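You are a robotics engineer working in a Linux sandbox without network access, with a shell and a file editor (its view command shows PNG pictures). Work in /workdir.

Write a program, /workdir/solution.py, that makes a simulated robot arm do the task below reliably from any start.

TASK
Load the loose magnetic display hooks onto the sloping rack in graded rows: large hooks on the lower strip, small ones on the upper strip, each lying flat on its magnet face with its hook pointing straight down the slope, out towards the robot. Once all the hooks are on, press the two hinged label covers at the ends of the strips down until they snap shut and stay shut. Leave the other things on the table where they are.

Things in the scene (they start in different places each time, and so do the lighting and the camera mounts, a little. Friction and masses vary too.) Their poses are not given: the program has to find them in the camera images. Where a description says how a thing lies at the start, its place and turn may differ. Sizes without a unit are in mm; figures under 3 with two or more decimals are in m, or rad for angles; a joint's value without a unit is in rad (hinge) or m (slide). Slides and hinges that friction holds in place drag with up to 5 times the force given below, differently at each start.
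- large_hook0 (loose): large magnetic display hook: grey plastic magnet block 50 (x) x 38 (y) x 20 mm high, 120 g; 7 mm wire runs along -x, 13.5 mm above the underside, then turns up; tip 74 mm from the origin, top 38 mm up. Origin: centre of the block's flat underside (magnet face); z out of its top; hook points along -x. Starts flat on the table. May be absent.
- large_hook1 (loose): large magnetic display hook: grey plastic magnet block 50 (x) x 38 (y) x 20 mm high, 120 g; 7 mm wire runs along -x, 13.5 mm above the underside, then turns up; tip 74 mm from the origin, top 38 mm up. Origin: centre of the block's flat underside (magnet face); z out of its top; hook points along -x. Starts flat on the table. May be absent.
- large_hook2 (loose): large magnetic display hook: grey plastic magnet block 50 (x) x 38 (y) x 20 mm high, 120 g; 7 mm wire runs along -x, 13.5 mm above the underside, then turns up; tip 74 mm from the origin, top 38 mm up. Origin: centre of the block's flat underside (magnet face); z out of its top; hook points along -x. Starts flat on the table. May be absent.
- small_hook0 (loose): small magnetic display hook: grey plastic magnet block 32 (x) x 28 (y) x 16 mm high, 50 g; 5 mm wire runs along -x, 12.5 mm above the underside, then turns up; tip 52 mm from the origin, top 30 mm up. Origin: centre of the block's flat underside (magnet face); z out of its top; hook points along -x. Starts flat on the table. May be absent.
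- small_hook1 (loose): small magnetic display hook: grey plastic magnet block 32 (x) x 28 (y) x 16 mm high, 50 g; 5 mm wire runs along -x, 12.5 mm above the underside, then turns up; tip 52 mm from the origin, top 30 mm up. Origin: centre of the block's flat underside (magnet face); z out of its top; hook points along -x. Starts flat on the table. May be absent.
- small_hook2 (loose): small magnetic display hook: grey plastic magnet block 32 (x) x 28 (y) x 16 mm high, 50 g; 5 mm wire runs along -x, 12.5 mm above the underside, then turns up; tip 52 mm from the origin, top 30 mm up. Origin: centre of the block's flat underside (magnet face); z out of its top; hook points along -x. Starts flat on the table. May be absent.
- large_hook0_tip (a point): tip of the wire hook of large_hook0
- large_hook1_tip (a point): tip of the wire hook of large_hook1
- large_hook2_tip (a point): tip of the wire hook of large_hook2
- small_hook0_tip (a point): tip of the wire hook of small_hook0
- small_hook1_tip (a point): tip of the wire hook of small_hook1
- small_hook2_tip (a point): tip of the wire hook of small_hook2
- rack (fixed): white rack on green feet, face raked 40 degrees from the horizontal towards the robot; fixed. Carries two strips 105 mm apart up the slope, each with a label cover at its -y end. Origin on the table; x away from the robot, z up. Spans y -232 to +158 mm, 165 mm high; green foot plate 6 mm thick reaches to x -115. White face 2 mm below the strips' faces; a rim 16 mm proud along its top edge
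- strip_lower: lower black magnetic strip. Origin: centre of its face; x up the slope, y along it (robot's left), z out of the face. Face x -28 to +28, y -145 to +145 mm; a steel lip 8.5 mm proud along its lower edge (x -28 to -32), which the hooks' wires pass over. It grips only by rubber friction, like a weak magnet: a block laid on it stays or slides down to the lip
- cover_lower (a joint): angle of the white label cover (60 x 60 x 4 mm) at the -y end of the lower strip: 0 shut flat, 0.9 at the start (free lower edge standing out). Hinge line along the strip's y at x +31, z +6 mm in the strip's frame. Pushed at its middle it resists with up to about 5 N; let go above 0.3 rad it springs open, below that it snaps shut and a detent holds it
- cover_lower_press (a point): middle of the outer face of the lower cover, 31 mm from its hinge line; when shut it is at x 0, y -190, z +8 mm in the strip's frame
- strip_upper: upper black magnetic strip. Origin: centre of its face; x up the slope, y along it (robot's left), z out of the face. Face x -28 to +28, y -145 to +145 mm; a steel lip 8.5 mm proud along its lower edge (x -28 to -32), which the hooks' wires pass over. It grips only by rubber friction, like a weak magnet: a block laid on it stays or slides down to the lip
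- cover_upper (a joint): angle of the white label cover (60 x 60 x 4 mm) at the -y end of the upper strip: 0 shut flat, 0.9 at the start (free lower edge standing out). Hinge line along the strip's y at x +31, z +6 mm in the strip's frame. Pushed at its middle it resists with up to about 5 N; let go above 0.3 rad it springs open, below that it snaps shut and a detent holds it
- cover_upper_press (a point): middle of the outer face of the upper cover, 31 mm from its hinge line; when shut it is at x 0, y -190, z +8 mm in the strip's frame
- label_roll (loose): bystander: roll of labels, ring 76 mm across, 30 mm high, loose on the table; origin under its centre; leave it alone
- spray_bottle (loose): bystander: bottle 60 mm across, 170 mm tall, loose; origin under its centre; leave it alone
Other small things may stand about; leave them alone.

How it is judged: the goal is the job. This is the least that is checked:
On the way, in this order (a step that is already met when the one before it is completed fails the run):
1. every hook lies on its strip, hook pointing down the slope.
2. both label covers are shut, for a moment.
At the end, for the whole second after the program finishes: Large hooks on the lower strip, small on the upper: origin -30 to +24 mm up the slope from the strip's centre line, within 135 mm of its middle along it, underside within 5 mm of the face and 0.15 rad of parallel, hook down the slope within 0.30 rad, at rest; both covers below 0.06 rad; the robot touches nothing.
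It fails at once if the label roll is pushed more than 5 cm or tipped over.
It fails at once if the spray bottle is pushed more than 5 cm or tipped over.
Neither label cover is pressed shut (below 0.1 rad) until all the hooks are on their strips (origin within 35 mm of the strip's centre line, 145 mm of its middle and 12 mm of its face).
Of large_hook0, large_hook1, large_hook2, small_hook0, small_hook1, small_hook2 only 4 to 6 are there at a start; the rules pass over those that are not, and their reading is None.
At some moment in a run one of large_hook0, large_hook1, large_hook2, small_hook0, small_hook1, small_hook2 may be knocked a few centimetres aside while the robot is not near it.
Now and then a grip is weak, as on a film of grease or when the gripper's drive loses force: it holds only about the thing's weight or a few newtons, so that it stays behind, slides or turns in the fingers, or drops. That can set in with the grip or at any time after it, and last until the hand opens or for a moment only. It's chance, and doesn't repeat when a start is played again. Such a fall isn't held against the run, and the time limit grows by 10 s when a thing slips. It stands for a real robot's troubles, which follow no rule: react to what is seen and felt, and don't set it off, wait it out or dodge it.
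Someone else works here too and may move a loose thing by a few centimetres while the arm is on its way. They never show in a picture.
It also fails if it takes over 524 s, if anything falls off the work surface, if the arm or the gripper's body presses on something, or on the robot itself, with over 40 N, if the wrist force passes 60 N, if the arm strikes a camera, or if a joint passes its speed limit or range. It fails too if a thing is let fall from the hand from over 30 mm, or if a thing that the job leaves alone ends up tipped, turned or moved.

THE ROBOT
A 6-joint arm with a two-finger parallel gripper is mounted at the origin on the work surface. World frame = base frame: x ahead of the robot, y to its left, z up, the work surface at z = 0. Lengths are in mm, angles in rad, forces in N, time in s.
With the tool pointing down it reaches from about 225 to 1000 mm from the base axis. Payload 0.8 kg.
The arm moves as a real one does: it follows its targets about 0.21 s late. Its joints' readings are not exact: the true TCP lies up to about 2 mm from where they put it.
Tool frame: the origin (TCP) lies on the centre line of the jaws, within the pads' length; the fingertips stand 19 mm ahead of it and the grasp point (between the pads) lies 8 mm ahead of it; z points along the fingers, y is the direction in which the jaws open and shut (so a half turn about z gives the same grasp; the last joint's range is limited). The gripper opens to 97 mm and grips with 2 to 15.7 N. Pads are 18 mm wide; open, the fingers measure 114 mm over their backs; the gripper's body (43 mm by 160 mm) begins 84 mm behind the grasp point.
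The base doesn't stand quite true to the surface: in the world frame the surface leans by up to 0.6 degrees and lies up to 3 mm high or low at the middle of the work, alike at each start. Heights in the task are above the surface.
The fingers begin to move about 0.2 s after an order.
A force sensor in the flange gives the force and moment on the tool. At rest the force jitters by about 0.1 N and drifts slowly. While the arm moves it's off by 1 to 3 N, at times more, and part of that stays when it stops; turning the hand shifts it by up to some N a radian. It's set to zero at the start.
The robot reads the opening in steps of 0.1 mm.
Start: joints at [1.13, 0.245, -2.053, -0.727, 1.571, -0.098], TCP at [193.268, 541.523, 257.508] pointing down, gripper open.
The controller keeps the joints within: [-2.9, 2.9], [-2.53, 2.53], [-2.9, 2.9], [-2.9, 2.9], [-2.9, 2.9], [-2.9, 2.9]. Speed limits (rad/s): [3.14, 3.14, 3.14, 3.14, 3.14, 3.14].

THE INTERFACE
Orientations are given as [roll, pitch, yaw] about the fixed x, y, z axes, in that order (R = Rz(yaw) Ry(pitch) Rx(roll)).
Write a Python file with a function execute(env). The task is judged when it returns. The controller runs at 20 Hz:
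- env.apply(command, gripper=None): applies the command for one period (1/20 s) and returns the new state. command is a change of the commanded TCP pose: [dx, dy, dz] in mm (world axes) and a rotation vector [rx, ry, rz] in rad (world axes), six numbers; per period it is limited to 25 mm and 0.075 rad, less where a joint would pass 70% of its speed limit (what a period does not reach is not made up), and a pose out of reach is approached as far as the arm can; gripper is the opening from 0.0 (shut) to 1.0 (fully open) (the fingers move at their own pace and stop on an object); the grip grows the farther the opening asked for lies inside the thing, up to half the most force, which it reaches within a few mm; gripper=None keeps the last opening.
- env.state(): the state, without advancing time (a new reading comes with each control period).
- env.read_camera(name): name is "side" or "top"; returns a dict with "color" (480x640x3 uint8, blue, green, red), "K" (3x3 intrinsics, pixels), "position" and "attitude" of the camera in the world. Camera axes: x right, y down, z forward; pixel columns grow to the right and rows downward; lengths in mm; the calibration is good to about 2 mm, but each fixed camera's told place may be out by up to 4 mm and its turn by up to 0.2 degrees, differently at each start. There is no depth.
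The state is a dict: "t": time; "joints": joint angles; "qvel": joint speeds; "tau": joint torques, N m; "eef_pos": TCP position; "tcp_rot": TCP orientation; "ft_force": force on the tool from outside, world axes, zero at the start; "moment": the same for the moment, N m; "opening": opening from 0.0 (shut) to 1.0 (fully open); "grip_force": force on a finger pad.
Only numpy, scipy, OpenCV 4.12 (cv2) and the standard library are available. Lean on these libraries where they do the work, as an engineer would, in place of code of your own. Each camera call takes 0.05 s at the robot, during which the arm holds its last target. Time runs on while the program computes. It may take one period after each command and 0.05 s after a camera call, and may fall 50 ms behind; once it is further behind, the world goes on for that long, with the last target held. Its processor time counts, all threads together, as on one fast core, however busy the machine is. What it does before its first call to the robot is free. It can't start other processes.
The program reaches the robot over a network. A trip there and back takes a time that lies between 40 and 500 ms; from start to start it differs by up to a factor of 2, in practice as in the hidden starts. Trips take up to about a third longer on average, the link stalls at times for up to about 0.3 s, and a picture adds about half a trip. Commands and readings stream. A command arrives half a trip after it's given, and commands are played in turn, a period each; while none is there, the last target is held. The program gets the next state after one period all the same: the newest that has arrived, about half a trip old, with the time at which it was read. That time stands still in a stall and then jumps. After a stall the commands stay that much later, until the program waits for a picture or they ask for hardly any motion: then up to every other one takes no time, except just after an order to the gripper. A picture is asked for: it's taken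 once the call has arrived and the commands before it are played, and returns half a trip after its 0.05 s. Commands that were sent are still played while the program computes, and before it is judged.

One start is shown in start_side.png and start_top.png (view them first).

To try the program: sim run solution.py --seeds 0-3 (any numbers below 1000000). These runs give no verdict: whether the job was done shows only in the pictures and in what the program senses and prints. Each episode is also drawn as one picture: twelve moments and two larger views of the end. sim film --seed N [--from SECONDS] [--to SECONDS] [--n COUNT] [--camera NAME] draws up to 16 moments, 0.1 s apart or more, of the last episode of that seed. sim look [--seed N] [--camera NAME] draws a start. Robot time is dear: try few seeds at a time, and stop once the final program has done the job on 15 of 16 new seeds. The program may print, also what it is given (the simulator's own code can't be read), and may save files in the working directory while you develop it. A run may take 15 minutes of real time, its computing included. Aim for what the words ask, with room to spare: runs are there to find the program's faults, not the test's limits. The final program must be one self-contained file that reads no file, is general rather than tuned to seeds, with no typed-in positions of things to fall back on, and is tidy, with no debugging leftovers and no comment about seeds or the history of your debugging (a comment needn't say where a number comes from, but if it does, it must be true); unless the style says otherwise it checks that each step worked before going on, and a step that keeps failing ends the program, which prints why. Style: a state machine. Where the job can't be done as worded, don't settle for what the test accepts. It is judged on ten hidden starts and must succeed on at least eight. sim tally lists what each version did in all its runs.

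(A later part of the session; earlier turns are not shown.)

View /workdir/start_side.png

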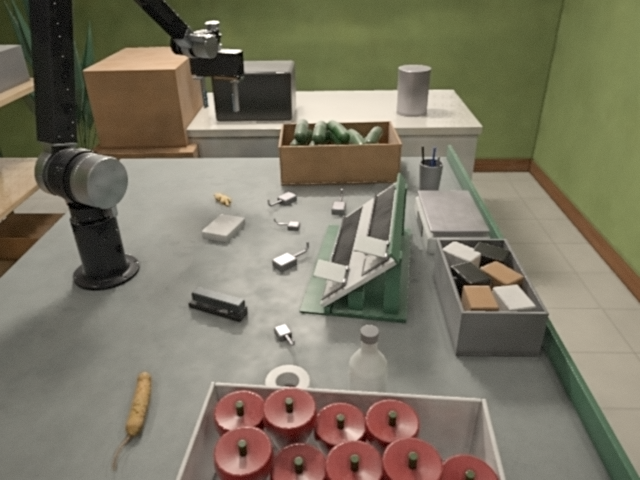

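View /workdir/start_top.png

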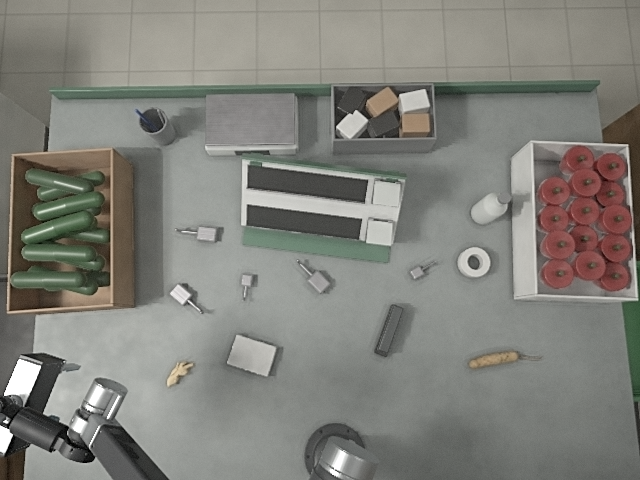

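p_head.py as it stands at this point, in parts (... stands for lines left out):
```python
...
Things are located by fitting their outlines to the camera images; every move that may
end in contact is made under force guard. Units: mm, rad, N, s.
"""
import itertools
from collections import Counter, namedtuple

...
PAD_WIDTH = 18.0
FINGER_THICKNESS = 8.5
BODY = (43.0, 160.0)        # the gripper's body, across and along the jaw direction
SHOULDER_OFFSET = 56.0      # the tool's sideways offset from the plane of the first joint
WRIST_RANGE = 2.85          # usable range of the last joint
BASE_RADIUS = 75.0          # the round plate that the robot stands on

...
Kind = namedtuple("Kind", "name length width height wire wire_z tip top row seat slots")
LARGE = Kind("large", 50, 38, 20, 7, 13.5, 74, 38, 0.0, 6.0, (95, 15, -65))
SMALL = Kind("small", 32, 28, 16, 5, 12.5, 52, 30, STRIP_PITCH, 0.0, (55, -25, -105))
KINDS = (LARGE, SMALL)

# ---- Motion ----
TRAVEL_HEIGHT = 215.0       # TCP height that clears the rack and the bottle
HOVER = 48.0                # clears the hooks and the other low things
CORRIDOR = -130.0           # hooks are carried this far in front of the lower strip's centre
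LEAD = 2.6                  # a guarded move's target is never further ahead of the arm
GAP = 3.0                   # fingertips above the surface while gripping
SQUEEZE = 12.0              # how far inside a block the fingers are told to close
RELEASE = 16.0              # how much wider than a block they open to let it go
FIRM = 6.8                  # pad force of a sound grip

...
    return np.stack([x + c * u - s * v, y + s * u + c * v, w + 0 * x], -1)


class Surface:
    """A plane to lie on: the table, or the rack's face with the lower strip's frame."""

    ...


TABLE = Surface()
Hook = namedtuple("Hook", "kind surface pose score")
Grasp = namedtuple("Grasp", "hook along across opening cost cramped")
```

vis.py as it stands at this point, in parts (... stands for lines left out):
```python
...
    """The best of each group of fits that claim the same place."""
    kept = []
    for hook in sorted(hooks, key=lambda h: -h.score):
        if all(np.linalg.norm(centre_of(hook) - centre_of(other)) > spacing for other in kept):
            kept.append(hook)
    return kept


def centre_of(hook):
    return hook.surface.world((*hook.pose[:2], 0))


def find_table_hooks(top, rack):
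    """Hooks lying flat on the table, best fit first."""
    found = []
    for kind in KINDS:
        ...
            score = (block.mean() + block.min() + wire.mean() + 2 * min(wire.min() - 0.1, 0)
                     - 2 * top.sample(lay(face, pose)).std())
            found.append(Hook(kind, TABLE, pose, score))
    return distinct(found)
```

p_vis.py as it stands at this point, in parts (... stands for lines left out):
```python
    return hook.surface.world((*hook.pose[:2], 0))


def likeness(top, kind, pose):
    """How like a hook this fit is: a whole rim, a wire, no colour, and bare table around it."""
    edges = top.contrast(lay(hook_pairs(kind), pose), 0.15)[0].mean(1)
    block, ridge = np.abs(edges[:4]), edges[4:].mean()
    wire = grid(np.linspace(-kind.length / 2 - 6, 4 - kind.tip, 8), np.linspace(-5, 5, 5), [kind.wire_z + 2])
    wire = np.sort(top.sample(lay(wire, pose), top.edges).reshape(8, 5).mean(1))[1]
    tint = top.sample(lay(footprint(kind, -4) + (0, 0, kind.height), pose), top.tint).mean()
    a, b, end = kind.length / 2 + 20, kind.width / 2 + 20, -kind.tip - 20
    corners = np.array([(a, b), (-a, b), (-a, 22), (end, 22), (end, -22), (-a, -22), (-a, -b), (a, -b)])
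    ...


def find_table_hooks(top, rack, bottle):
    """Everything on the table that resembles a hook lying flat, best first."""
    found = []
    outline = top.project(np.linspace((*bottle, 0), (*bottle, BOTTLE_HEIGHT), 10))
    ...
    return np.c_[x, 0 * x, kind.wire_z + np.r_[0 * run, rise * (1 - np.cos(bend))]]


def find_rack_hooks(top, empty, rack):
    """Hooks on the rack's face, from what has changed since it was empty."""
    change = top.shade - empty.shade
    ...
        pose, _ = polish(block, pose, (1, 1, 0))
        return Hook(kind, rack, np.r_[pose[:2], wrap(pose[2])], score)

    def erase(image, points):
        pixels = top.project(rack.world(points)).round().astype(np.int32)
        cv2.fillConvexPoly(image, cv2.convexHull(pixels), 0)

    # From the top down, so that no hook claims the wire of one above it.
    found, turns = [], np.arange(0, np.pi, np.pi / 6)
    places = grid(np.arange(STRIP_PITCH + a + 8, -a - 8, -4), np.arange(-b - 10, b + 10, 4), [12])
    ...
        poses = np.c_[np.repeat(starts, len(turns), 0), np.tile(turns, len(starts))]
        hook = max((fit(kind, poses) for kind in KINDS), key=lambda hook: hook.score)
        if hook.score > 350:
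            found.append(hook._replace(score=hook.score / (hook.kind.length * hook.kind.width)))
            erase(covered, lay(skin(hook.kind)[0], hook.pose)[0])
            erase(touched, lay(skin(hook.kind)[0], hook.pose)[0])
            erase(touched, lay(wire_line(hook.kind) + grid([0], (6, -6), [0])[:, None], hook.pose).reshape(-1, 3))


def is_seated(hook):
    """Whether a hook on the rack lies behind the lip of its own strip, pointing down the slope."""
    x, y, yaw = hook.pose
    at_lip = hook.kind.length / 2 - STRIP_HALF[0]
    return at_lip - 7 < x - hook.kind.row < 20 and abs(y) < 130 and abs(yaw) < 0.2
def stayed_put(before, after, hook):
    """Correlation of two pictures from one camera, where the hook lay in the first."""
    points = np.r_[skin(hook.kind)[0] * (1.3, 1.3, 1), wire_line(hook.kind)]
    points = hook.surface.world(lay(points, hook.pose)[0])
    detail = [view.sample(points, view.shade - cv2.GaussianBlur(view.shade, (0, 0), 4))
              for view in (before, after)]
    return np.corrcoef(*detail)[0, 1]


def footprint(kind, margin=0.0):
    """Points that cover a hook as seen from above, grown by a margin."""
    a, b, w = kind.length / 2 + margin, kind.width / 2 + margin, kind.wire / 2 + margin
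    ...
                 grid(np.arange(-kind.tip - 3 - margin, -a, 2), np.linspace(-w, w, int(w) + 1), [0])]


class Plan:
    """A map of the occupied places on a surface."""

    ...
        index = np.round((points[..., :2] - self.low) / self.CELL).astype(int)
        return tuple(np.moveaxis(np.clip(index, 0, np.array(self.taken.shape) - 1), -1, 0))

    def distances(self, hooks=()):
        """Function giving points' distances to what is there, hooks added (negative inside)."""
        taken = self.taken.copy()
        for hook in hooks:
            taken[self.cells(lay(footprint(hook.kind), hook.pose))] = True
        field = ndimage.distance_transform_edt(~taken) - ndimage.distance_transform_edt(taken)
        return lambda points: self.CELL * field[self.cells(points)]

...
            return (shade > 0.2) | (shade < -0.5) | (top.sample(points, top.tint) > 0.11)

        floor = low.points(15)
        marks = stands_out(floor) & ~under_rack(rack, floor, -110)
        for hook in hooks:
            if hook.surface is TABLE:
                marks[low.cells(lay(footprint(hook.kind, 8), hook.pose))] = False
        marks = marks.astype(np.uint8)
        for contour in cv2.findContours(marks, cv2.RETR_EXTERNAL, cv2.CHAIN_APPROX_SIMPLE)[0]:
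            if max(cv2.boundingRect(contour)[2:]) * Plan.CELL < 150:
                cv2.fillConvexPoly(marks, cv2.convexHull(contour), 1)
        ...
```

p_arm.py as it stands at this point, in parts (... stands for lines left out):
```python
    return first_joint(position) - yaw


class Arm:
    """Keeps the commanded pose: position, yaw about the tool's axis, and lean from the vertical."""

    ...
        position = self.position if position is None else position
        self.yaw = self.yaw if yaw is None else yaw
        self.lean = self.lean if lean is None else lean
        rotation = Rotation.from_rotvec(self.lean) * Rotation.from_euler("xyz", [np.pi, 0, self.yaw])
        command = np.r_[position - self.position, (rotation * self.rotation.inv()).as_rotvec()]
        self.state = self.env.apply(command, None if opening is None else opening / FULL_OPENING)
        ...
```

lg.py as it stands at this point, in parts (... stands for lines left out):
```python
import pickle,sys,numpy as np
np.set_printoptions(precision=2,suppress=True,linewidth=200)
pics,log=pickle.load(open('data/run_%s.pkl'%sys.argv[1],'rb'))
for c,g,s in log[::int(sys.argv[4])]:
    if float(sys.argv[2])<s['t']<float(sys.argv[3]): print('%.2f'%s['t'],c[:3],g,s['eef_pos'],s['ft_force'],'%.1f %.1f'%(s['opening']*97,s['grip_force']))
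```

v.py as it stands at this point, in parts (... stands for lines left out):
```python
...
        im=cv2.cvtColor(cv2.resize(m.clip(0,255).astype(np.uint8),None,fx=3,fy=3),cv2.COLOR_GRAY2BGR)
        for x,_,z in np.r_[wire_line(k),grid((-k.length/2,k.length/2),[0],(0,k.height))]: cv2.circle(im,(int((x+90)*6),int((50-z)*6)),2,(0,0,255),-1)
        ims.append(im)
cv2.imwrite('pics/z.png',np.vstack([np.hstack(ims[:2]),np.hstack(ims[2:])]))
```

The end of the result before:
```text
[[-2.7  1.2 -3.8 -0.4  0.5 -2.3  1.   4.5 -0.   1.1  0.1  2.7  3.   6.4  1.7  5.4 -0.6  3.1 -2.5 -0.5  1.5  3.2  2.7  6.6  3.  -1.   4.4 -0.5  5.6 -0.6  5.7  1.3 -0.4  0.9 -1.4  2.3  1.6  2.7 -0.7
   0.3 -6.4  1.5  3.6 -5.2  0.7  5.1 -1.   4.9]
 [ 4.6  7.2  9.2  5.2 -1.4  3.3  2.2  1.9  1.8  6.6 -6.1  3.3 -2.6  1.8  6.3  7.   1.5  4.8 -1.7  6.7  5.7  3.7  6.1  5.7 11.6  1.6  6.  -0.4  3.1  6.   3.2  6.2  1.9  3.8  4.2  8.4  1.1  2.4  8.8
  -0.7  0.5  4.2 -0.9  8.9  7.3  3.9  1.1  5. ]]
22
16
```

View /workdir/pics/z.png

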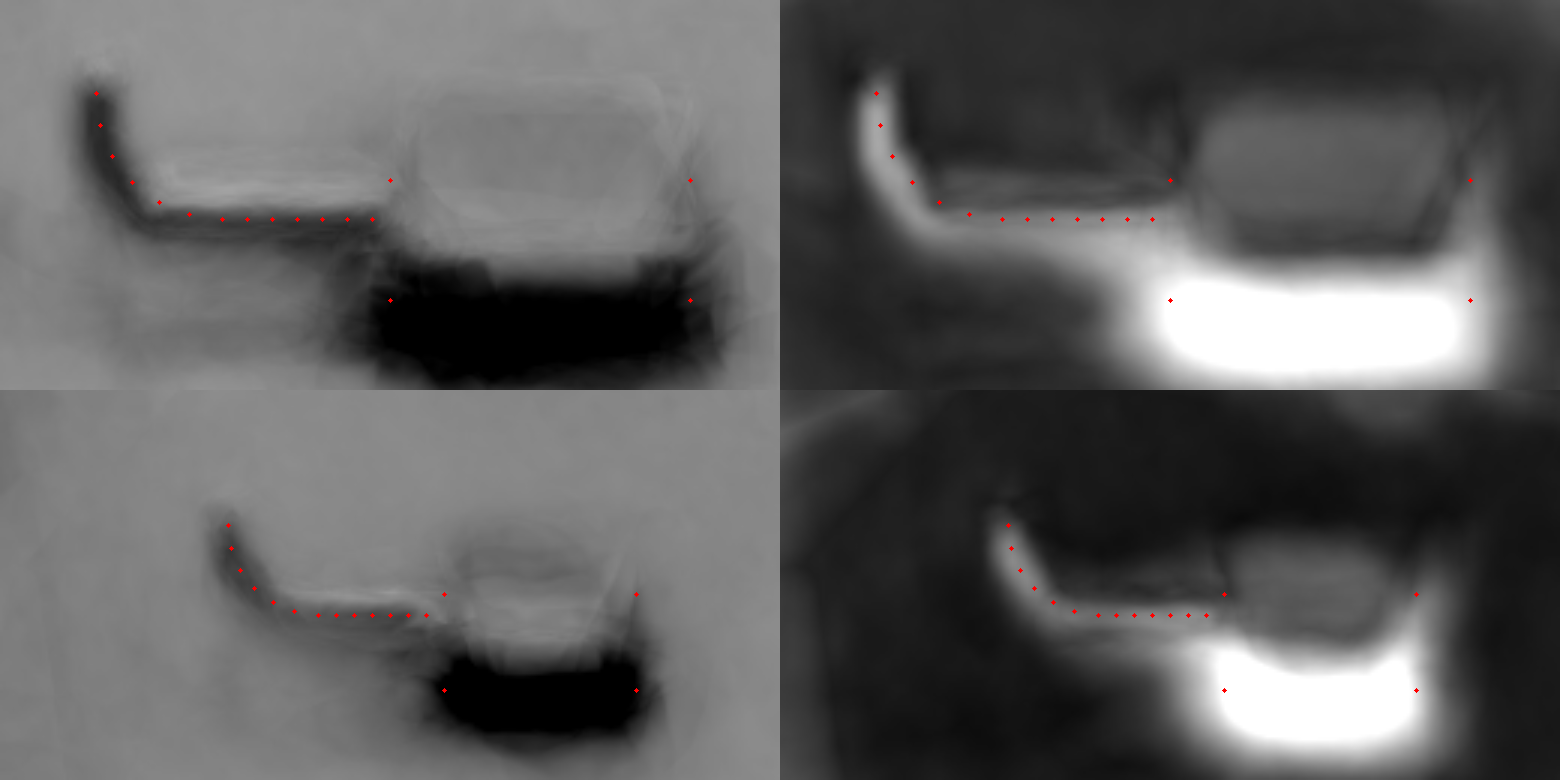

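```bash
cd /workdir; python3 - <<'E'
# ---------- head
s=open('p_head.py').read()
s=s.replace('''SHOULDER_OFFSET = 56.0      # the tool's sideways offset from the plane of the first joint
''','''SHOULDER_HEIGHT, SHOULDER_OFFSET = 245.5, 56.5
UPPER_ARM, FOREARM, WRIST_LINK, HAND = 490.5, 408.9, 147.5, 192.1
''')
s=s.replace('''KINDS = (LARGE, SMALL)
''','''KINDS = (LARGE, SMALL)

# For each way a hook can rest, the turn (rotation vector in its resting frame) after which it
# falls the right way when let go. One on its back is stood on its end first.
RIGHTING = {"flat": (0, 0, 0), "left": (0.72, 0, 0), "right": (-0.72, 0, 0),
            "end": (0, -0.8, 0), "back": (0, 1.24, 0)}
''')
s=s.replace('''Hook = namedtuple("Hook", "kind surface pose score")
''','''

class Hook:
    """A hook resting on a surface, its block's centre over a planar pose there."""

    def __init__(self, kind, surface=TABLE, pose=(0, 0, 0), score=0.0, attitude="flat"):
        self.kind, self.surface, self.pose, self.score = kind, surface, np.array(pose, float), score
        self.attitude = attitude
        self.disturbed = True       # no longer as it lay at the start
        droop = np.arctan2(kind.top - kind.height, kind.tip + kind.length / 2)
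        roll, pitch = {"flat": (0, 0), "left": (-np.pi / 2, 0), "right": (np.pi / 2, 0),
                       "end": (0, np.pi / 2), "back": (np.pi, droop)}[attitude]
        self.turn = Rotation.from_euler("xy", (roll, pitch)).as_matrix()
        self.size = np.abs(self.turn) @ (kind.length, kind.width, kind.height)
        self.centre = surface.world((*self.pose[:2], 0))

    def rest(self, points):
        """Points of the hook's own frame in its resting frame."""
        return (points - np.array([0, 0, self.kind.height / 2])) @ self.turn.T + (0, 0, self.size[2] / 2)

    def placed(self, points):
        """Points of the hook's own frame in the frame of its surface."""
        return lay(self.rest(points), self.pose)[0]

    def body(self):
        return np.r_[skin(self.kind)[0], wire_line(self.kind)]


''')
s=s.replace('''class Surface:''','''@functools.cache
def skin(kind):
    """Patches of a block's surface: points, and outward normals scaled by the patches' areas."""
    size, points, normals = np.array([kind.length, kind.width, kind.height]) - 1.0, [], []
    for axis, sign in itertools.product(range(3), (1, -1)):
        spans = [((np.arange(n) + 0.5) / n - 0.5) * s for n, s in zip(np.round(size / 4), size)]
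        spans[axis] = [sign * size[axis] / 2]
        face = grid(*spans) + (0, 0, kind.height / 2)
        area = size.prod() / size[axis] / len(face)
        points.append(face)
        normals.append(np.tile(np.eye(3)[axis] * sign * area, (len(face), 1)))
    return np.concatenate(points), np.concatenate(normals)


def wire_line(kind):
    """Points along a hook's wire from the block to the tip: eight on the straight, six on the bend."""
    rise = kind.top - kind.wire / 2 - kind.wire_z
    knee, bend = 0.5 * rise - kind.tip, np.linspace(0, 1, 7)[1:]
    x = np.r_[np.linspace(-kind.length / 2 - 3, knee, 8), 0.5 * rise * (1 - bend) ** 2 - kind.tip]
    return np.c_[x, 0 * x, kind.wire_z + np.r_[np.zeros(8), rise * bend]]


class Surface:''').replace("import itertools","import functools\nimport itertools")
open('p_head.py','w').write(s)

# ---------- vision
s=open('p_vis.py').read()
def cut(s,a,b,new=''):
    i=s.index(a); return s[:i]+new+s[s.index(b,i):]
s=cut(s,'def centre_of','def likeness').replace('centre_of(hook)','hook.centre').replace('centre_of(other)','other.centre')
s=cut(s,'def rest(','def find_rack_hooks','''def outline_scorer(view, slopes, model):
    """Score of a resting hook's poses by the picture's slopes across its creases and its wire."""
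    kind, eye = model.kind, np.eye(3)
    half = np.array([kind.length, kind.width, kind.height]) / 2 - 1
    lines, faces = [], []
    for (i, j, k), a, b in itertools.product(((0, 1, 2), (1, 2, 0), (2, 0, 1)), (1, -1), (1, -1)):
        middle = half * (a * eye[j] + b * eye[k]) + (0, 0, kind.height / 2)
        lines.append(np.linspace(middle - 0.9 * half * eye[i], middle + 0.9 * half * eye[i], 5))
        faces.append((a * eye[j], b * eye[k]))
    lines, wire = model.rest(np.array(lines)), model.rest(wire_line(kind))
    faces = np.array(faces) @ model.turn.T

    def along(points, offset):
        pixels = view.project(points)
        step, middle = np.diff(pixels, axis=-2), (pixels[..., 1:, :] + pixels[..., :-1, :]) / 2
        length = np.linalg.norm(step, axis=-1) + 1e-6
        normal = step[..., ::-1] * (1, -1) / length[..., None]
        u, v = np.moveaxis(middle + offset * normal, -1, 0)
        return length, sum(ndimage.map_coordinates(slopes[i], [v, u], order=1) * normal[..., i] for i in (0, 1))

    def score(poses, offset=0):
        sight = view.position - np.r_[poses[:, :2].mean(0), 0]
        visible = (lay(faces, poses * (0, 0, 1)) @ sight).max(2) > 0
        length, across = along(lay(lines, poses) - offset, 0)
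        block = (visible[..., None] * length * (np.tanh(np.abs(across) / 0.05) - 0.4)).sum((1, 2))
        (length, left), (_, right) = (along(lay(wire, poses) - offset, side) for side in (1.2, -1.2))
        return block + 3 * (length * (np.tanh(np.abs(left - right) / 0.07) - 0.4)).sum(1)
    return score


def side_shift(side, hooks):
    """Correction of the side camera's place that makes it agree with the top camera on the hooks."""
    scorers = [(outline_scorer(side, side.slopes, hook), hook.pose[None]) for hook in hooks]

    def score(shifts):
        return np.array([sum(scorer(pose, (x, 0, z))[0] for scorer, pose in scorers) for x, z in shifts])

    (x, z), _ = search(score, grid(np.arange(-9, 10, 3), np.arange(-9, 10, 3)), (1, 1))
    return np.array([x, 0, z])


def blot(image, view, points, margin=0):
    """Clear the part of an image that the points enclose."""
    hull = cv2.convexHull(view.project(points).round().astype(np.int32))
    cv2.fillConvexPoly(image, hull, 0)
    if margin:
        cv2.polylines(image, [hull], True, 0, 2 * margin)


def find_stray_hook(kind, views, first_views, rack, others):
    """A hook in any attitude on the table, from the edges that are new and no other hook's."""
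    slopes = []
    for view, first in zip(views, first_views):
        new = ramp(np.hypot(*(view.slopes - first.slopes)) / (view.edges + 0.01), 0.2, 0.6)
        for other in others:
            for part in (skin(other.kind)[0], wire_line(other.kind)):
                blot(new, view, other.surface.world(other.placed(part)), 2)
        slopes.append(view.slopes * new)
    places = grid(np.arange(230, 740, 4), np.arange(-470, 471, 4), [15])
    places = places[~under_rack(rack, places)]
    busy = views[0].sample(places, cv2.GaussianBlur(np.tanh(np.hypot(*slopes[0]) / 0.05), (0, 0), 4))
    fits, turns = [], np.arange(0, 2 * np.pi, np.pi / 12)
    for _ in range(3):
        distance = np.linalg.norm(places - places[busy.argmax()], axis=1)
        starts = places[(distance < 45) & (busy > 0.6 * busy.max()), :2]
        poses = np.c_[np.repeat(starts, len(turns), 0), np.tile(turns, len(starts))]
        for attitude in RIGHTING:
            model = Hook(kind, attitude=attitude)
            scorers = [outline_scorer(view, slope, model) for view, slope in zip(views, slopes)]

            def score(poses):
                return sum(scorer(poses) for scorer in scorers)

            for start in poses[np.argsort(-score(poses))[:4]]:
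                fits.append(Hook(kind, TABLE, *polish(score, start, (2, 2, 0.1)), attitude))
        busy[distance < 45] = 0
        if busy.max() < 0.4:
            break
    best = max(fits, key=lambda hook: hook.score)
    return best if best.score > 25 else None


def held_upside_down(before, now, kind, pose, height):
    """Whether the wire of a hook held level at this height bends down in the side picture."""
    change = cv2.GaussianBlur(now.shade - before.shade, (0, 0), 0.7)
    thin = ramp(np.abs(change - cv2.medianBlur(cv2.medianBlur(change, 5), 5)), 0.02, 0.1)
    offsets = grid(np.arange(-14, 15), [0], height + np.arange(-10, 11))[:, None]
    fits = []
    for attitude in ("flat", "back"):
        wire = Hook(kind, TABLE, pose, attitude=attitude).placed(wire_line(kind))
        seen = now.sample(wire + offsets, thin)
        fits.append((seen[:, 2:8].mean(1) + 2 * seen[:, 8:].mean(1)).max())
    print("wire", fits)
    return fits[1] > fits[0]


''')
s=cut(s,'    def erase(','    # From the top down')
s=cut(s,'            found.append(hook._replace','\n\ndef is_seated','''            found.append(hook)
            block = rack.world(hook.placed(skin(hook.kind)[0]))
            blot(covered, top, block)
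            blot(touched, top, block)
            blot(touched, top, rack.world(hook.placed(wire_line(hook.kind))), 2)
''')
s=s.replace("hook.surface.world(lay(points, hook.pose)[0])","hook.surface.world(hook.placed(points))")
s=s.replace("lay(footprint(kind, -4) + (0, 0, kind.height), pose)","lay(skin(kind)[0] * (0.7, 0.7, 0) + (0, 0, kind.height), pose)")
s=cut(s,'def footprint','class Plan')
s=s.replace('''    def distances(self, hooks=()):
        """Function giving points' distances to what is there, hooks added (negative inside)."""
        taken = self.taken.copy()
        for hook in hooks:
            taken[self.cells(lay(footprint(hook.kind), hook.pose))] = True
''','''    def under(self, hooks, margin):
        """The cells within a margin of the hooks."""
        marks = np.zeros_like(self.taken)
        for hook in hooks:
            marks[self.cells(hook.placed(hook.body()))] = True
        return ndimage.binary_dilation(marks, iterations=int(margin / self.CELL))

    def distances(self, hooks=()):
        """Function giving points' distances to what is there, hooks added (negative inside)."""
        taken = ndimage.binary_fill_holes(self.under(hooks, 2)) | self.taken
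''')
s=cut(s,'        marks = stands_out(floor)','        for contour','''        loose = low.under([hook for hook in hooks if hook.surface is TABLE], 12)
        marks = (stands_out(floor) & ~under_rack(rack, floor, -110) & ~loose).astype(np.uint8)
''')
open('p_vis.py','w').write(s)

# ---------- arm
s=open('p_arm.py').read()
s=s.replace('''class Arm:''','''def hand_rotation(yaw, lean):
    yaw = np.asarray(yaw, float)
    return Rotation.from_rotvec(lean) * Rotation.from_euler("xyz", np.stack([np.pi + 0 * yaw, 0 * yaw, yaw], -1))


def wrist_joints(positions, rotations):
    """For hand poses: the last three joints' angles and the height of the first of them."""
    axis = rotations.apply((0, 0, 1))
    wrist = positions - HAND * axis
    q1 = first_joint(wrist.T)
    unturn = Rotation.from_euler("z", -q1[:, None])
    axis, wrist = unturn.apply(axis), unturn.apply(wrist)
    pitch, sideways = np.arctan2(-axis[:, 2], axis[:, 0]), np.arcsin(axis[:, 1])
    x, z = wrist[:, 0] - WRIST_LINK * np.sin(pitch), wrist[:, 2] - WRIST_LINK * np.cos(pitch)
    rise = z - SHOULDER_HEIGHT
    elbow = np.arccos(np.clip((x ** 2 + rise ** 2 - UPPER_ARM ** 2 - FOREARM ** 2)
                              / (2 * UPPER_ARM * FOREARM), -1, 1))
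    q2 = np.arctan2(x, rise) - np.arctan2(FOREARM * np.sin(elbow), UPPER_ARM + FOREARM * np.cos(elbow))
    flange = Rotation.from_euler("YZ", np.c_[pitch, sideways]).inv() * unturn * rotations
    _, left, up = flange.apply((1, 0, 0)).T
    return pitch - q2 - elbow, np.pi / 2 + sideways, np.arctan2(-left, up), z


class Arm:''').replace('''Rotation.from_rotvec(self.lean) * Rotation.from_euler("xyz", [np.pi, 0, self.yaw])''','hand_rotation(self.yaw, self.lean)')
s=cut(s,'    def grip(','    def force','''    def grip(self):
        """Close the fingers until they stop, and let the grip build up."""
        before, recent = self.opening, []

        def stopped():
            recent.append(self.opening)
            return self.opening < before - 2 and np.ptp(recent[-4:]) < 0.3

        self.step(opening=SHUT)
        self.wait(stopped, 3.0)
        self.wait(lambda: True, 1.0)

    def holding(self):
        return self.opening > SHUT + 4

''')
open('p_arm.py','w').write(s)
s=open('p_head.py').read()
s=s.replace("SQUEEZE = 12.0              # how far inside a block the fingers are told to close","SHUT = 9.0                  # opening asked for in a grip: inside any block, outside any wire").replace("how much wider than a block they open","how much wider than a block the fingers open")
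open('p_head.py','w').write(s)

# ---------- job
s=open('p_job.py').read()
s=s.replace('''    kind, room = hook.kind, clutter.room(hook.surface, hook)''','''    room = clutter.room(hook.surface, hook)''').replace("reach = kind.length / 2 - 12","reach = max(hook.size[0] / 2 - 12, 0) if hook.attitude in (\"flat\", \"left\", \"right\") else 0").replace("opening, across = kind.width + left","opening, across = hook.size[1] + left")
s=s.replace("gaps = (4, 6, 9, 14, 20, 28, 38, 48)","gaps = (4, 6, 9, 14, 20, 28, 38, 48) if hook.size[2] < hook.size[1] else (4, 6, 9, 14)")
s=s.replace('''    kind = grasp.hook.kind
    return np.r_[footprint(kind)[::7], finger_points(grasp.along, 0, kind.width + RELEASE)]''','''    kind = grasp.hook.kind
    return np.r_[skin(kind)[0][::9], wire_line(kind), finger_points(grasp.along, 0, kind.width + RELEASE)]''')
s=cut(s,'def plan_set_down','# ======','''def plan_set_down(hook, grip, flipped, rack, clutter):
    """Hand pose (TCP, yaw, lean) at which to let a held hook go on the table, in a free place.

    grip is the TCP in the hook's resting frame. The hand leans so that the hook falls towards
    lying flat, and the hook ends turned so that the wrist can take it to the rack.
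    """
    tilt = Rotation.from_rotvec(RIGHTING[hook.attitude])
    held = tilt.apply(hook.rest(hook.body()) - grip)
    poses = grid(np.arange(260, 560, 12), np.arange(-360, 361, 12), np.arange(0, 2 * np.pi, np.pi / 16))
    poses = poses[(np.hypot(poses[:, 0], poses[:, 1]) > 320)
                  & (rack_coordinates(rack, poses)[:, 0] < CORRIDOR + 10)]
    positions = poses * (1, 1, 0) - (0, 0, held[:, 2].min())
    leans = lay(tilt.as_rotvec(), poses * (0, 0, 1))
    yaws = first_joint(poses.T) - wrap(wrist_angle(poses.T, poses[:, 2] + np.pi * flipped))
    q4, q5, q6, wrist_height = wrist_joints(positions, hand_rotation(yaws, leans))
    usable = ((q4 > -2.6) & (np.abs(q5 - np.pi / 2) < 1.1) & (np.abs(q6) < 2.5) & (wrist_height > 100)
              & (np.abs(wrist_angle(poses.T, yaws)) < 2.5))
    poses, positions, yaws, leans = poses[usable], positions[usable], yaws[usable], leans[usable]

    room = clutter.room(TABLE, hook)
    fallen = held[::9] + tilt.apply((0, 0, 15))
    fingers = tilt.apply(finger_points(0, 0, hook.size[1] + RELEASE) - (0, 0, TIP))
    free = room(lay(np.r_[held[::9], held[-14:], fallen, fingers], poses)).min(1)
    hand = tilt.apply(np.r_[grid((-22, 22), np.linspace(-80, 80, 5), (76, 130)),
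                            grid((-45, 45), (-45, 45), (HAND - 30, HAND + 45))])
    low = hand[hand[:, 2] + positions[0, 2] < HOVER + 5]
    hand = lay(hand, poses)
    turned = np.abs(wrap(poses[:, 2] - hook.pose[2] - hook.surface.yaw))
    cost = (np.linalg.norm(positions - hook.centre, axis=1) + 20 * turned
            + 30 * np.maximum(0, (25 if tilt.magnitude() else 16) - free)
            + 20 * np.maximum(0, 10 - room(lay(low, poses)).min(1, initial=10))
            + 20 * np.maximum(0, 20 - clutter.headroom(hand).min(1))
            + 20 * np.maximum(0, (95 if tilt.magnitude() else 30) + rack_coordinates(rack, hand)[..., 0].max(1))
            + 500 * (np.abs(wrap(wrist_angle(poses.T, poses[:, 2]))) > WRIST_RANGE - 0.35))
    best = cost.argmin()
    print("set down", poses[best], cost[best], free[best])
    return positions[best], yaws[best], leans[best]


''')
s=cut(s,'    def holding(self)','    def follow').replace("self.holding","self.arm.holding")
s=s.replace('''        self.total = None           # hooks of each kind
''','''        self.total = Counter()      # hooks of each kind
        self.misread = []           # places where the fingers did not find the block that was seen
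''')
s=cut(s,'    def start(self)','    def withdraw','''    def start(self):
        """Register both cameras, find the rack and count the hooks."""
        top, side = self.env.read_camera("top"), self.env.read_camera("side")
        self.arm = Arm(self.env)
        self.parking = self.arm.position, self.arm.yaw, TABLE.lean
        self.shifts = {"top": camera_shift(View(top))}
        top = View(top, self.shifts["top"])
        self.rack = find_rack(top)
        hooks = find_table_hooks(top, self.rack, find_bottle(top, View(side), self.rack))
        if not hooks:
            raise Failure("no hook is to be seen")
        self.total = Counter(hook.kind for hook in hooks)
        self.shifts["side"] = side_shift(View(side), hooks)
        self.first = top, View(side, self.shifts["side"])
        self.report(f"found {self.total[LARGE]} large and {self.total[SMALL]} small hooks")
        return self.survey

''')
s=s.replace('''    def follow(self''','''    def look(self, camera):
        return View(self.env.read_camera(camera), self.shifts[camera])

    def find_hooks(self, top, bottle):
        """All hooks that can be found: on the rack, flat on the table, and then in any attitude."""
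        hooks = find_rack_hooks(top, self.first[0], self.rack)
        flat = find_table_hooks(top, self.rack, bottle)
        for hook in flat:
            hook.disturbed = stayed_put(self.first[0], top, hook) < 0.9
        hooks += [hook for hook in flat if not hook.disturbed]
        for hook in flat:
            if (hook.disturbed and Counter(h.kind for h in hooks)[hook.kind] < self.total[hook.kind]
                    and all(np.linalg.norm(hook.centre - place) > 15 for place in self.misread)):
                hooks.append(hook)
        for kind in (self.total - Counter(hook.kind for hook in hooks)).elements():
            stray = find_stray_hook(kind, (top, self.side), self.first, self.rack, hooks)
            hooks += [stray] if stray else []
        return hooks

    def follow(self''')
s=cut(s,'        top, rack = View(','        if todo:','''        top, self.side, rack = self.look("top"), self.look("side"), self.rack
        bottle = find_bottle(top, self.side, rack)
        hooks = self.find_hooks(top, bottle)
        self.report(" ".join("%s%s%s%.2f" % (h.kind.name[0], h.attitude[:2] if h.disturbed and h.surface is TABLE else "", h.pose.round(2).tolist(), h.score) for h in hooks))
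        self.clutter = Clutter(top, rack, bottle, hooks)
        todo = [hook for hook in hooks if hook.surface is TABLE or not is_seated(hook)]
''')
s=s.replace("if self.total - seen:","if self.total - Counter(hook.kind for hook in hooks):")
s=s.replace("hover = self.spot + 80 * surface.normal","hover = self.spot + (60 + hook.rest(hook.body())[:, 2].max()) * surface.normal")
s=s.replace('View(self.env.read_camera("side")), hook)','self.look("side"), hook)').replace("centre_of(hook)","hook.centre").replace("self.reversed","self.flipped")
s=cut(s,'    def descend','    def carry','''    def descend(self):
        """Lower the fingers beside the block, from higher up and more gently where it is tight."""
        arm, hook = self.arm, self.grasp.hook
        normal = hook.surface.normal
        wary = self.grasp.cramped or hook.disturbed or not self.sure
        start = max(hook.size[2] + 5, HOVER if wary else 0)
        arm.move(self.spot + start * normal, speed=150)
        lead = 0.8 * LEAD if wary else LEAD
        if hook.attitude in ("flat", "back"):
            self.grip_height = GAP
            contact = arm.feel(self.spot - 10 * normal, 4, GAP, lead)
            arrived = contact is not None and (contact - self.spot) @ normal < 10
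            print("contact", contact is not None and (contact - self.spot) @ normal, self.grasp[1:])
        else:
            self.grip_height = hook.size[2] / 2
            arrived = arm.feel(self.spot + self.grip_height * normal, 4, GAP, lead) is None
        if not arrived:
            self.setback("the fingers did not get down beside the block")
            self.misread.append(hook.centre)
            return self.withdraw
        return self.grip

    def grip(self):
        arm, hook = self.arm, self.grasp.hook
        arm.grip()
        self.width = arm.opening
        self.as_seen = abs(self.width - hook.size[1]) < 4
        if not (self.as_seen or hook.surface is self.rack and arm.holding()):
            self.setback("the fingers did not close on the block")
            self.misread.append(hook.centre)
            arm.open(max(self.grasp.opening, self.width + 4))
            return self.withdraw
        if arm.state["grip_force"] < FIRM:
            self.setback("the grip is weak", 12)
            arm.open(self.width + RELEASE / 2)
            return self.grip
        return self.lift

    def lift(self):
        hook = self.grasp.hook
        if not self.follow([(self.arm.position + HOVER * hook.surface.normal,)]):
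            return self.lost
        if hook.attitude not in ("flat", "back") or not self.as_seen:
            return self.set_down
        if self.flipped:
            return self.turn_round
        return self.inspect if hook.disturbed else self.carry

    def lost(self):
        self.setback("the hook slipped from the fingers", 8)
        self.arm.open(self.width + RELEASE)
        return self.withdraw

    def inspect(self):
        """Show a hook that may have tumbled to the side camera, to see which way up it is."""
        arm, rack, hook = self.arm, self.rack, self.grasp.hook
        front = self.before_slot()
        if not self.follow(self.way_out() + [(front, rack.yaw, TABLE.lean)]):
            return self.lost
        arm.settle()
        picture = self.look("side")
        if not arm.holding():
            return self.lost
        pose = (*lay((-self.grasp.along, 0, 0), (*front[:2], rack.yaw))[0, :2], rack.yaw)
        upside_down = held_upside_down(self.side, picture, hook.kind, pose, HOVER)
        self.held_as = "back" if upside_down else "flat"
        return self.set_down if upside_down else self.carry

    def set_down(self):
        """Put the hook on the table, turned or tipped so that it is easier to take next time."""
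        arm, hook, up = self.arm, self.grasp.hook, TABLE.normal
        grip = np.array([self.grasp.along, 0, TIP + self.grip_height])
        spot, yaw, lean = plan_set_down(hook, grip, self.flipped, self.rack, self.clutter)
        above = spot + (HOVER + 10) * up
        if not self.follow(self.way_out() + [(above, yaw, TABLE.lean), (above, yaw, lean)]):
            return self.lost
        arm.settle()
        if not self.follow([(spot + (14 if self.as_seen else HOVER) * up,)]):
            return self.lost
        contact = arm.feel(spot - 25 * up, 4, 1.5, proceed=arm.holding)
        if not arm.holding():
            return self.lost
        if contact is None:
            raise Failure("felt no table under the hook")
        arm.open(self.width + (7 if hook.attitude in ("left", "right") else RELEASE))
        arm.move(arm.position + 55 * Rotation.from_rotvec(lean).apply(up), speed=60)
        arm.move(arm.position + 90 * up, lean=TABLE.lean)
        self.setback(f"a {hook.kind.name} hook had to be set down again", 7)
        print(hook.attitude, contact - spot)
        return self.withdraw

''')
s=s.replace('''        if hook.attitude not in ("flat", "back") or not self.as_seen:
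            return self.set_down
        if self.flipped:
            return self.turn_round
        return self.inspect if hook.disturbed else self.carry
''','''        if hook.attitude not in ("flat", "back") or not self.as_seen:
            return self.set_down
        if hook.disturbed:
            return self.inspect
        return self.set_down if self.flipped else self.carry
''')
s=cut(s,'        front = self.before_slot()','    def set_down','''        front, yaw = self.before_slot(), rack.yaw
        if not self.follow(self.way_out() + [(front, yaw, TABLE.lean)]):
            return self.lost
        arm.settle()
        picture = self.look("side")
        if not arm.holding():
            return self.lost
        yaw += np.pi * self.flipped
        pose = (*lay((-self.grasp.along, 0, 0), (*front[:2], yaw))[0, :2], yaw)
        upside_down = held_upside_down(self.side, picture, hook.kind, pose, HOVER)
        hook.set_attitude("back" if upside_down else "flat")
        return self.set_down if upside_down or self.flipped else self.carry

''')
s=s.replace('''    def way_out(self)''','''    def before_slot(self):
        """The place in the corridor from which the held hook goes up to its slot."""
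        level = Surface(self.rack.origin * (1, 1, 0), self.rack.yaw)
        return level.world((CORRIDOR, self.slot, TIP + GAP + HOVER))

    def way_out(self)''')
s=s.replace('''            return self.reach
''','''            self.slot = plan_slot(self.grasp, rack, self.clutter)
            return self.reach
''')
s=cut(s,'        slot = plan_slot(grasp, rack','        self.shifted = False','''        slot = self.slot
        self.spot = rack.world((kind.row + kind.seat + grasp.along, slot, TIP + GAP))
        lane = grid(np.arange(-30, kind.row, 5), slot + np.arange(-25, 26, 5), [0])
        clear = self.clutter.room(rack, grasp.hook)(lane).min() > 5
        legs = self.way_out() + [(self.before_slot(), rack.yaw, TABLE.lean)]
        legs.append((rack.world((0, slot, TIP + GAP + (20 if clear else HOVER))), rack.yaw, rack.lean))
        if not clear:
            legs.append((self.spot + HOVER * rack.normal,))
        legs.append((self.spot + 12 * rack.normal,))
''')
s=s.replace("if not arm.open(kind.width + RELEASE):","if not arm.open(self.width + RELEASE):")
open('p_job.py','w').write(s)
s=open('p_head.py').read()
s=cut(s,'        self.attitude = attitude\n','    def rest','''        self.centre = surface.world((*self.pose[:2], 0))
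        self.disturbed = True       # no longer as it lay at the start
        self.set_attitude(attitude)

    def set_attitude(self, attitude):
        kind, self.attitude = self.kind, attitude
        droop = np.arctan2(kind.top - kind.height, kind.tip + kind.length / 2)
        roll, pitch = {"flat": (0, 0), "left": (-np.pi / 2, 0), "right": (np.pi / 2, 0),
                       "end": (0, np.pi / 2), "back": (np.pi, droop)}[attitude]
        self.turn = Rotation.from_euler("xy", (roll, pitch)).as_matrix()
        self.size = np.abs(self.turn) @ (kind.length, kind.width, kind.height)

''')
open('p_head.py','w').write(s)
s=open('p_vis.py').read()
s=s.replace("    return distinct(found)","    return [hook for hook in distinct(found) if hook.score > 1.4]").replace('"""Everything on the table that resembles a hook lying flat, best first."""','"""Hooks lying flat on the table, best fit first."""')
open('p_vis.py','w').write(s)
E
sh mk.sh; cat > v.py <<'E'
from solution import *
import pickle,time
from multiprocessing import Pool
cv2.setNumThreads(1)
np.set_printoptions(precision=2,suppress=True,linewidth=200)
L=[l[2] for l in pickle.load(open('data/run_276914.pkl','rb'))[1][::20]]
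q=np.array(wrist_joints(np.array([s['eef_pos'] for s in L]),Rotation.from_euler('xyz',[s['tcp_rot'] for s in L]))).T
print('ik err',abs(q[:,:3]-np.array([s['joints'][3:] for s in L])).max(0))
def job(a):
    f,t,kinds=a; pics,log=pickle.load(open('data/run_%s.pkl'%f,'rb'))
    sh=camera_shift(View(pics[0][1])); E=View(pics[0][1],sh); rk=find_rack(E); b=find_bottle(E,View(pics[2][1]),rk)
    H=find_table_hooks(E,rk,b); J=Job(None); J.total=Counter(h.kind for h in H); ss=side_shift(View(pics[2][1]),H); J.first=(E,View(pics[2][1],ss)); J.rack=rk
    j=min([j for j,p in enumerate(pics) if p[0]=='top'],key=lambda j:abs(pics[j][2]['t']-t))
    V=[View(pics[j][1],sh),View(pics[j+1][1],ss)]; J.side=V[1]; t0=time.process_time(); H=J.find_hooks(V[0],b); T=[]; t0=time.process_time()-t0
    cl=Clutter(V[0],rk,b,H)
    for h in H:
        if not h.disturbed: continue
        r=[]; k=h.kind
        if h.attitude!='flat': print(f,h.attitude,plan_set_down(h,np.array([0,0,30.]),False,rk,cl))
        for v in V:
            x,y=v.project(h.centre+(0,0,15)).astype(int); im=cv2.resize(v.color[y-36:y+36,x-36:x+36],None,fx=3,fy=3,interpolation=cv2.INTER_CUBIC).clip(0,255).astype(np.uint8)
            cs=grid((-k.length/2,k.length/2),(-k.width/2,k.width/2),(0,k.height))
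            for q in v.project(h.surface.world(h.placed(np.r_[cs,wire_line(k)[1::2]]))): cv2.circle(im,((q-(x-36,y-36)+.5)*3).astype(int),1,(0,0,255),-1)
            cv2.putText(im,'%s %s %.1f'%(k.name,h.attitude,h.score),(0,14),0,.5,(0,255,255)); r.append(im)
        T.append(np.hstack(r))
    return '%s %s %d/%d t %.1f'%(f,t,len(H),J.total.total(),t0),T
J=[(f,999,0) for f in (311847,295946,309540,306729,281554)]+[(276297,t,0) for t in (21,58,81,101)]+[(299205,t,0) for t in (80,)]
with Pool(4) as p: R=p.map(job,J)
T=[]
for o,t in R: print(o); T+=t
while len(T)%4: T.append(T[0]*0)
cv2.imwrite('pics/z.png',np.vstack([np.hstack(T[i:i+4]) for i in range(0,len(T),4)]))
E
python3 v.py
```

View /workdir/pics/z.png

```text
ik err [0. 0. 0.]
set down [ 332.   -288.      5.89] 42.61653647747403 74.96665925596525
309540 right (array([ 332.  , -288.  ,   25.89]), np.float64(-0.39269908169872414), array([-0.67,  0.28,  0.  ]))
set down [392.   108.     1.57] 32.211646690653595 44.04543109109048
276297 end (array([392.  , 108.  ,  24.59]), np.float64(1.5707963267948966), array([ 0.8, -0. ,  0. ]))
set down [440.   240.     4.32] 58.55726747227809 25.45584412271571
281554 left (array([440.  , 240.  ,  27.19]), np.float64(-1.963495408493621), array([-0.28, -0.67,  0.  ]))
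set down [416.    48.     1.18] 39.119246163565705 31.04834939252005
276297 end (array([416.  ,  48.  ,  24.59]), np.float64(1.1780972450961724), array([ 0.74, -0.31,  0.  ]))
set down [392.    60.     0.59] 47.57090842404941 26.0
276297 right (array([392.  ,  60.  ,  25.89]), np.float64(0.5890486225480861), array([-0.6, -0.4,  0. ]))
set down [ 320.   -120.      1.18] 56.7345343908665 40.0
311847 back (array([ 320.  , -120.  ,   22.24]), np.float64(1.1780972450961724), array([-1.15,  0.47,  0.  ]))
set down [332.   108.     4.71] 180.72760424049477 54.589376255824725
299205 back (array([332.  , 108.  ,  22.24]), np.float64(-1.5707963267948961), array([ 1.24, -0.  ,  0.  ]))
311847 999 4/5 t 9.4
295946 999 4/4 t 1.4
309540 999 5/5 t 7.1
306729 999 6/6 t 4.5
281554 999 4/4 t 4.6
276297 21 5/5 t 2.2
276297 58 5/5 t 2.1
276297 81 5/5 t 3.0
276297 101 5/5 t 2.1
299205 80 5/5 t 3.6
```

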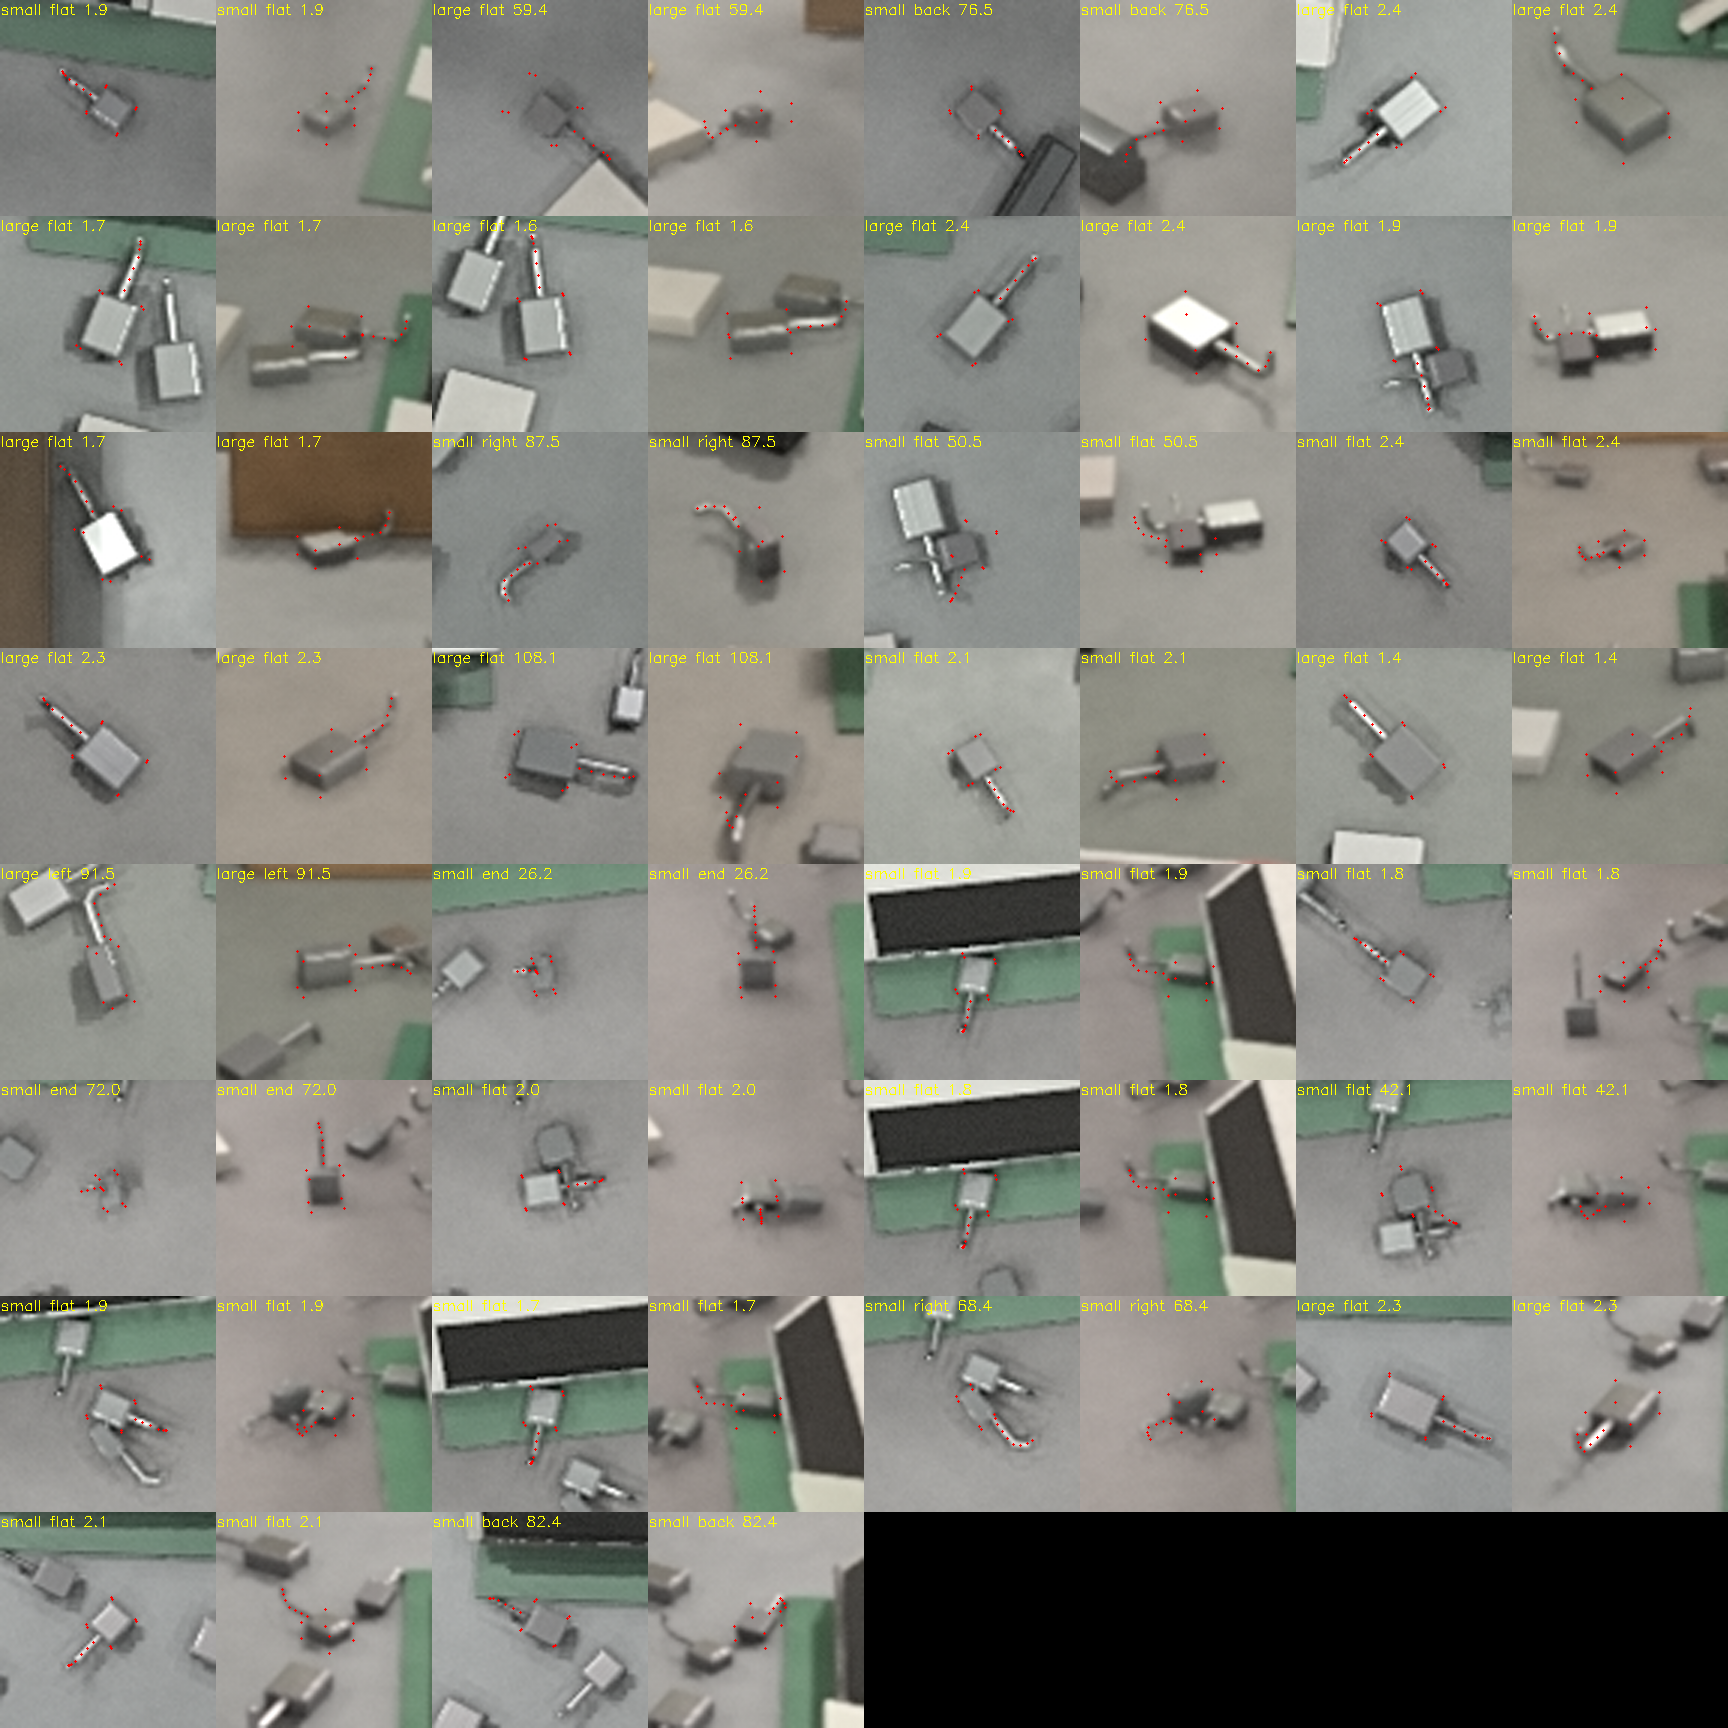

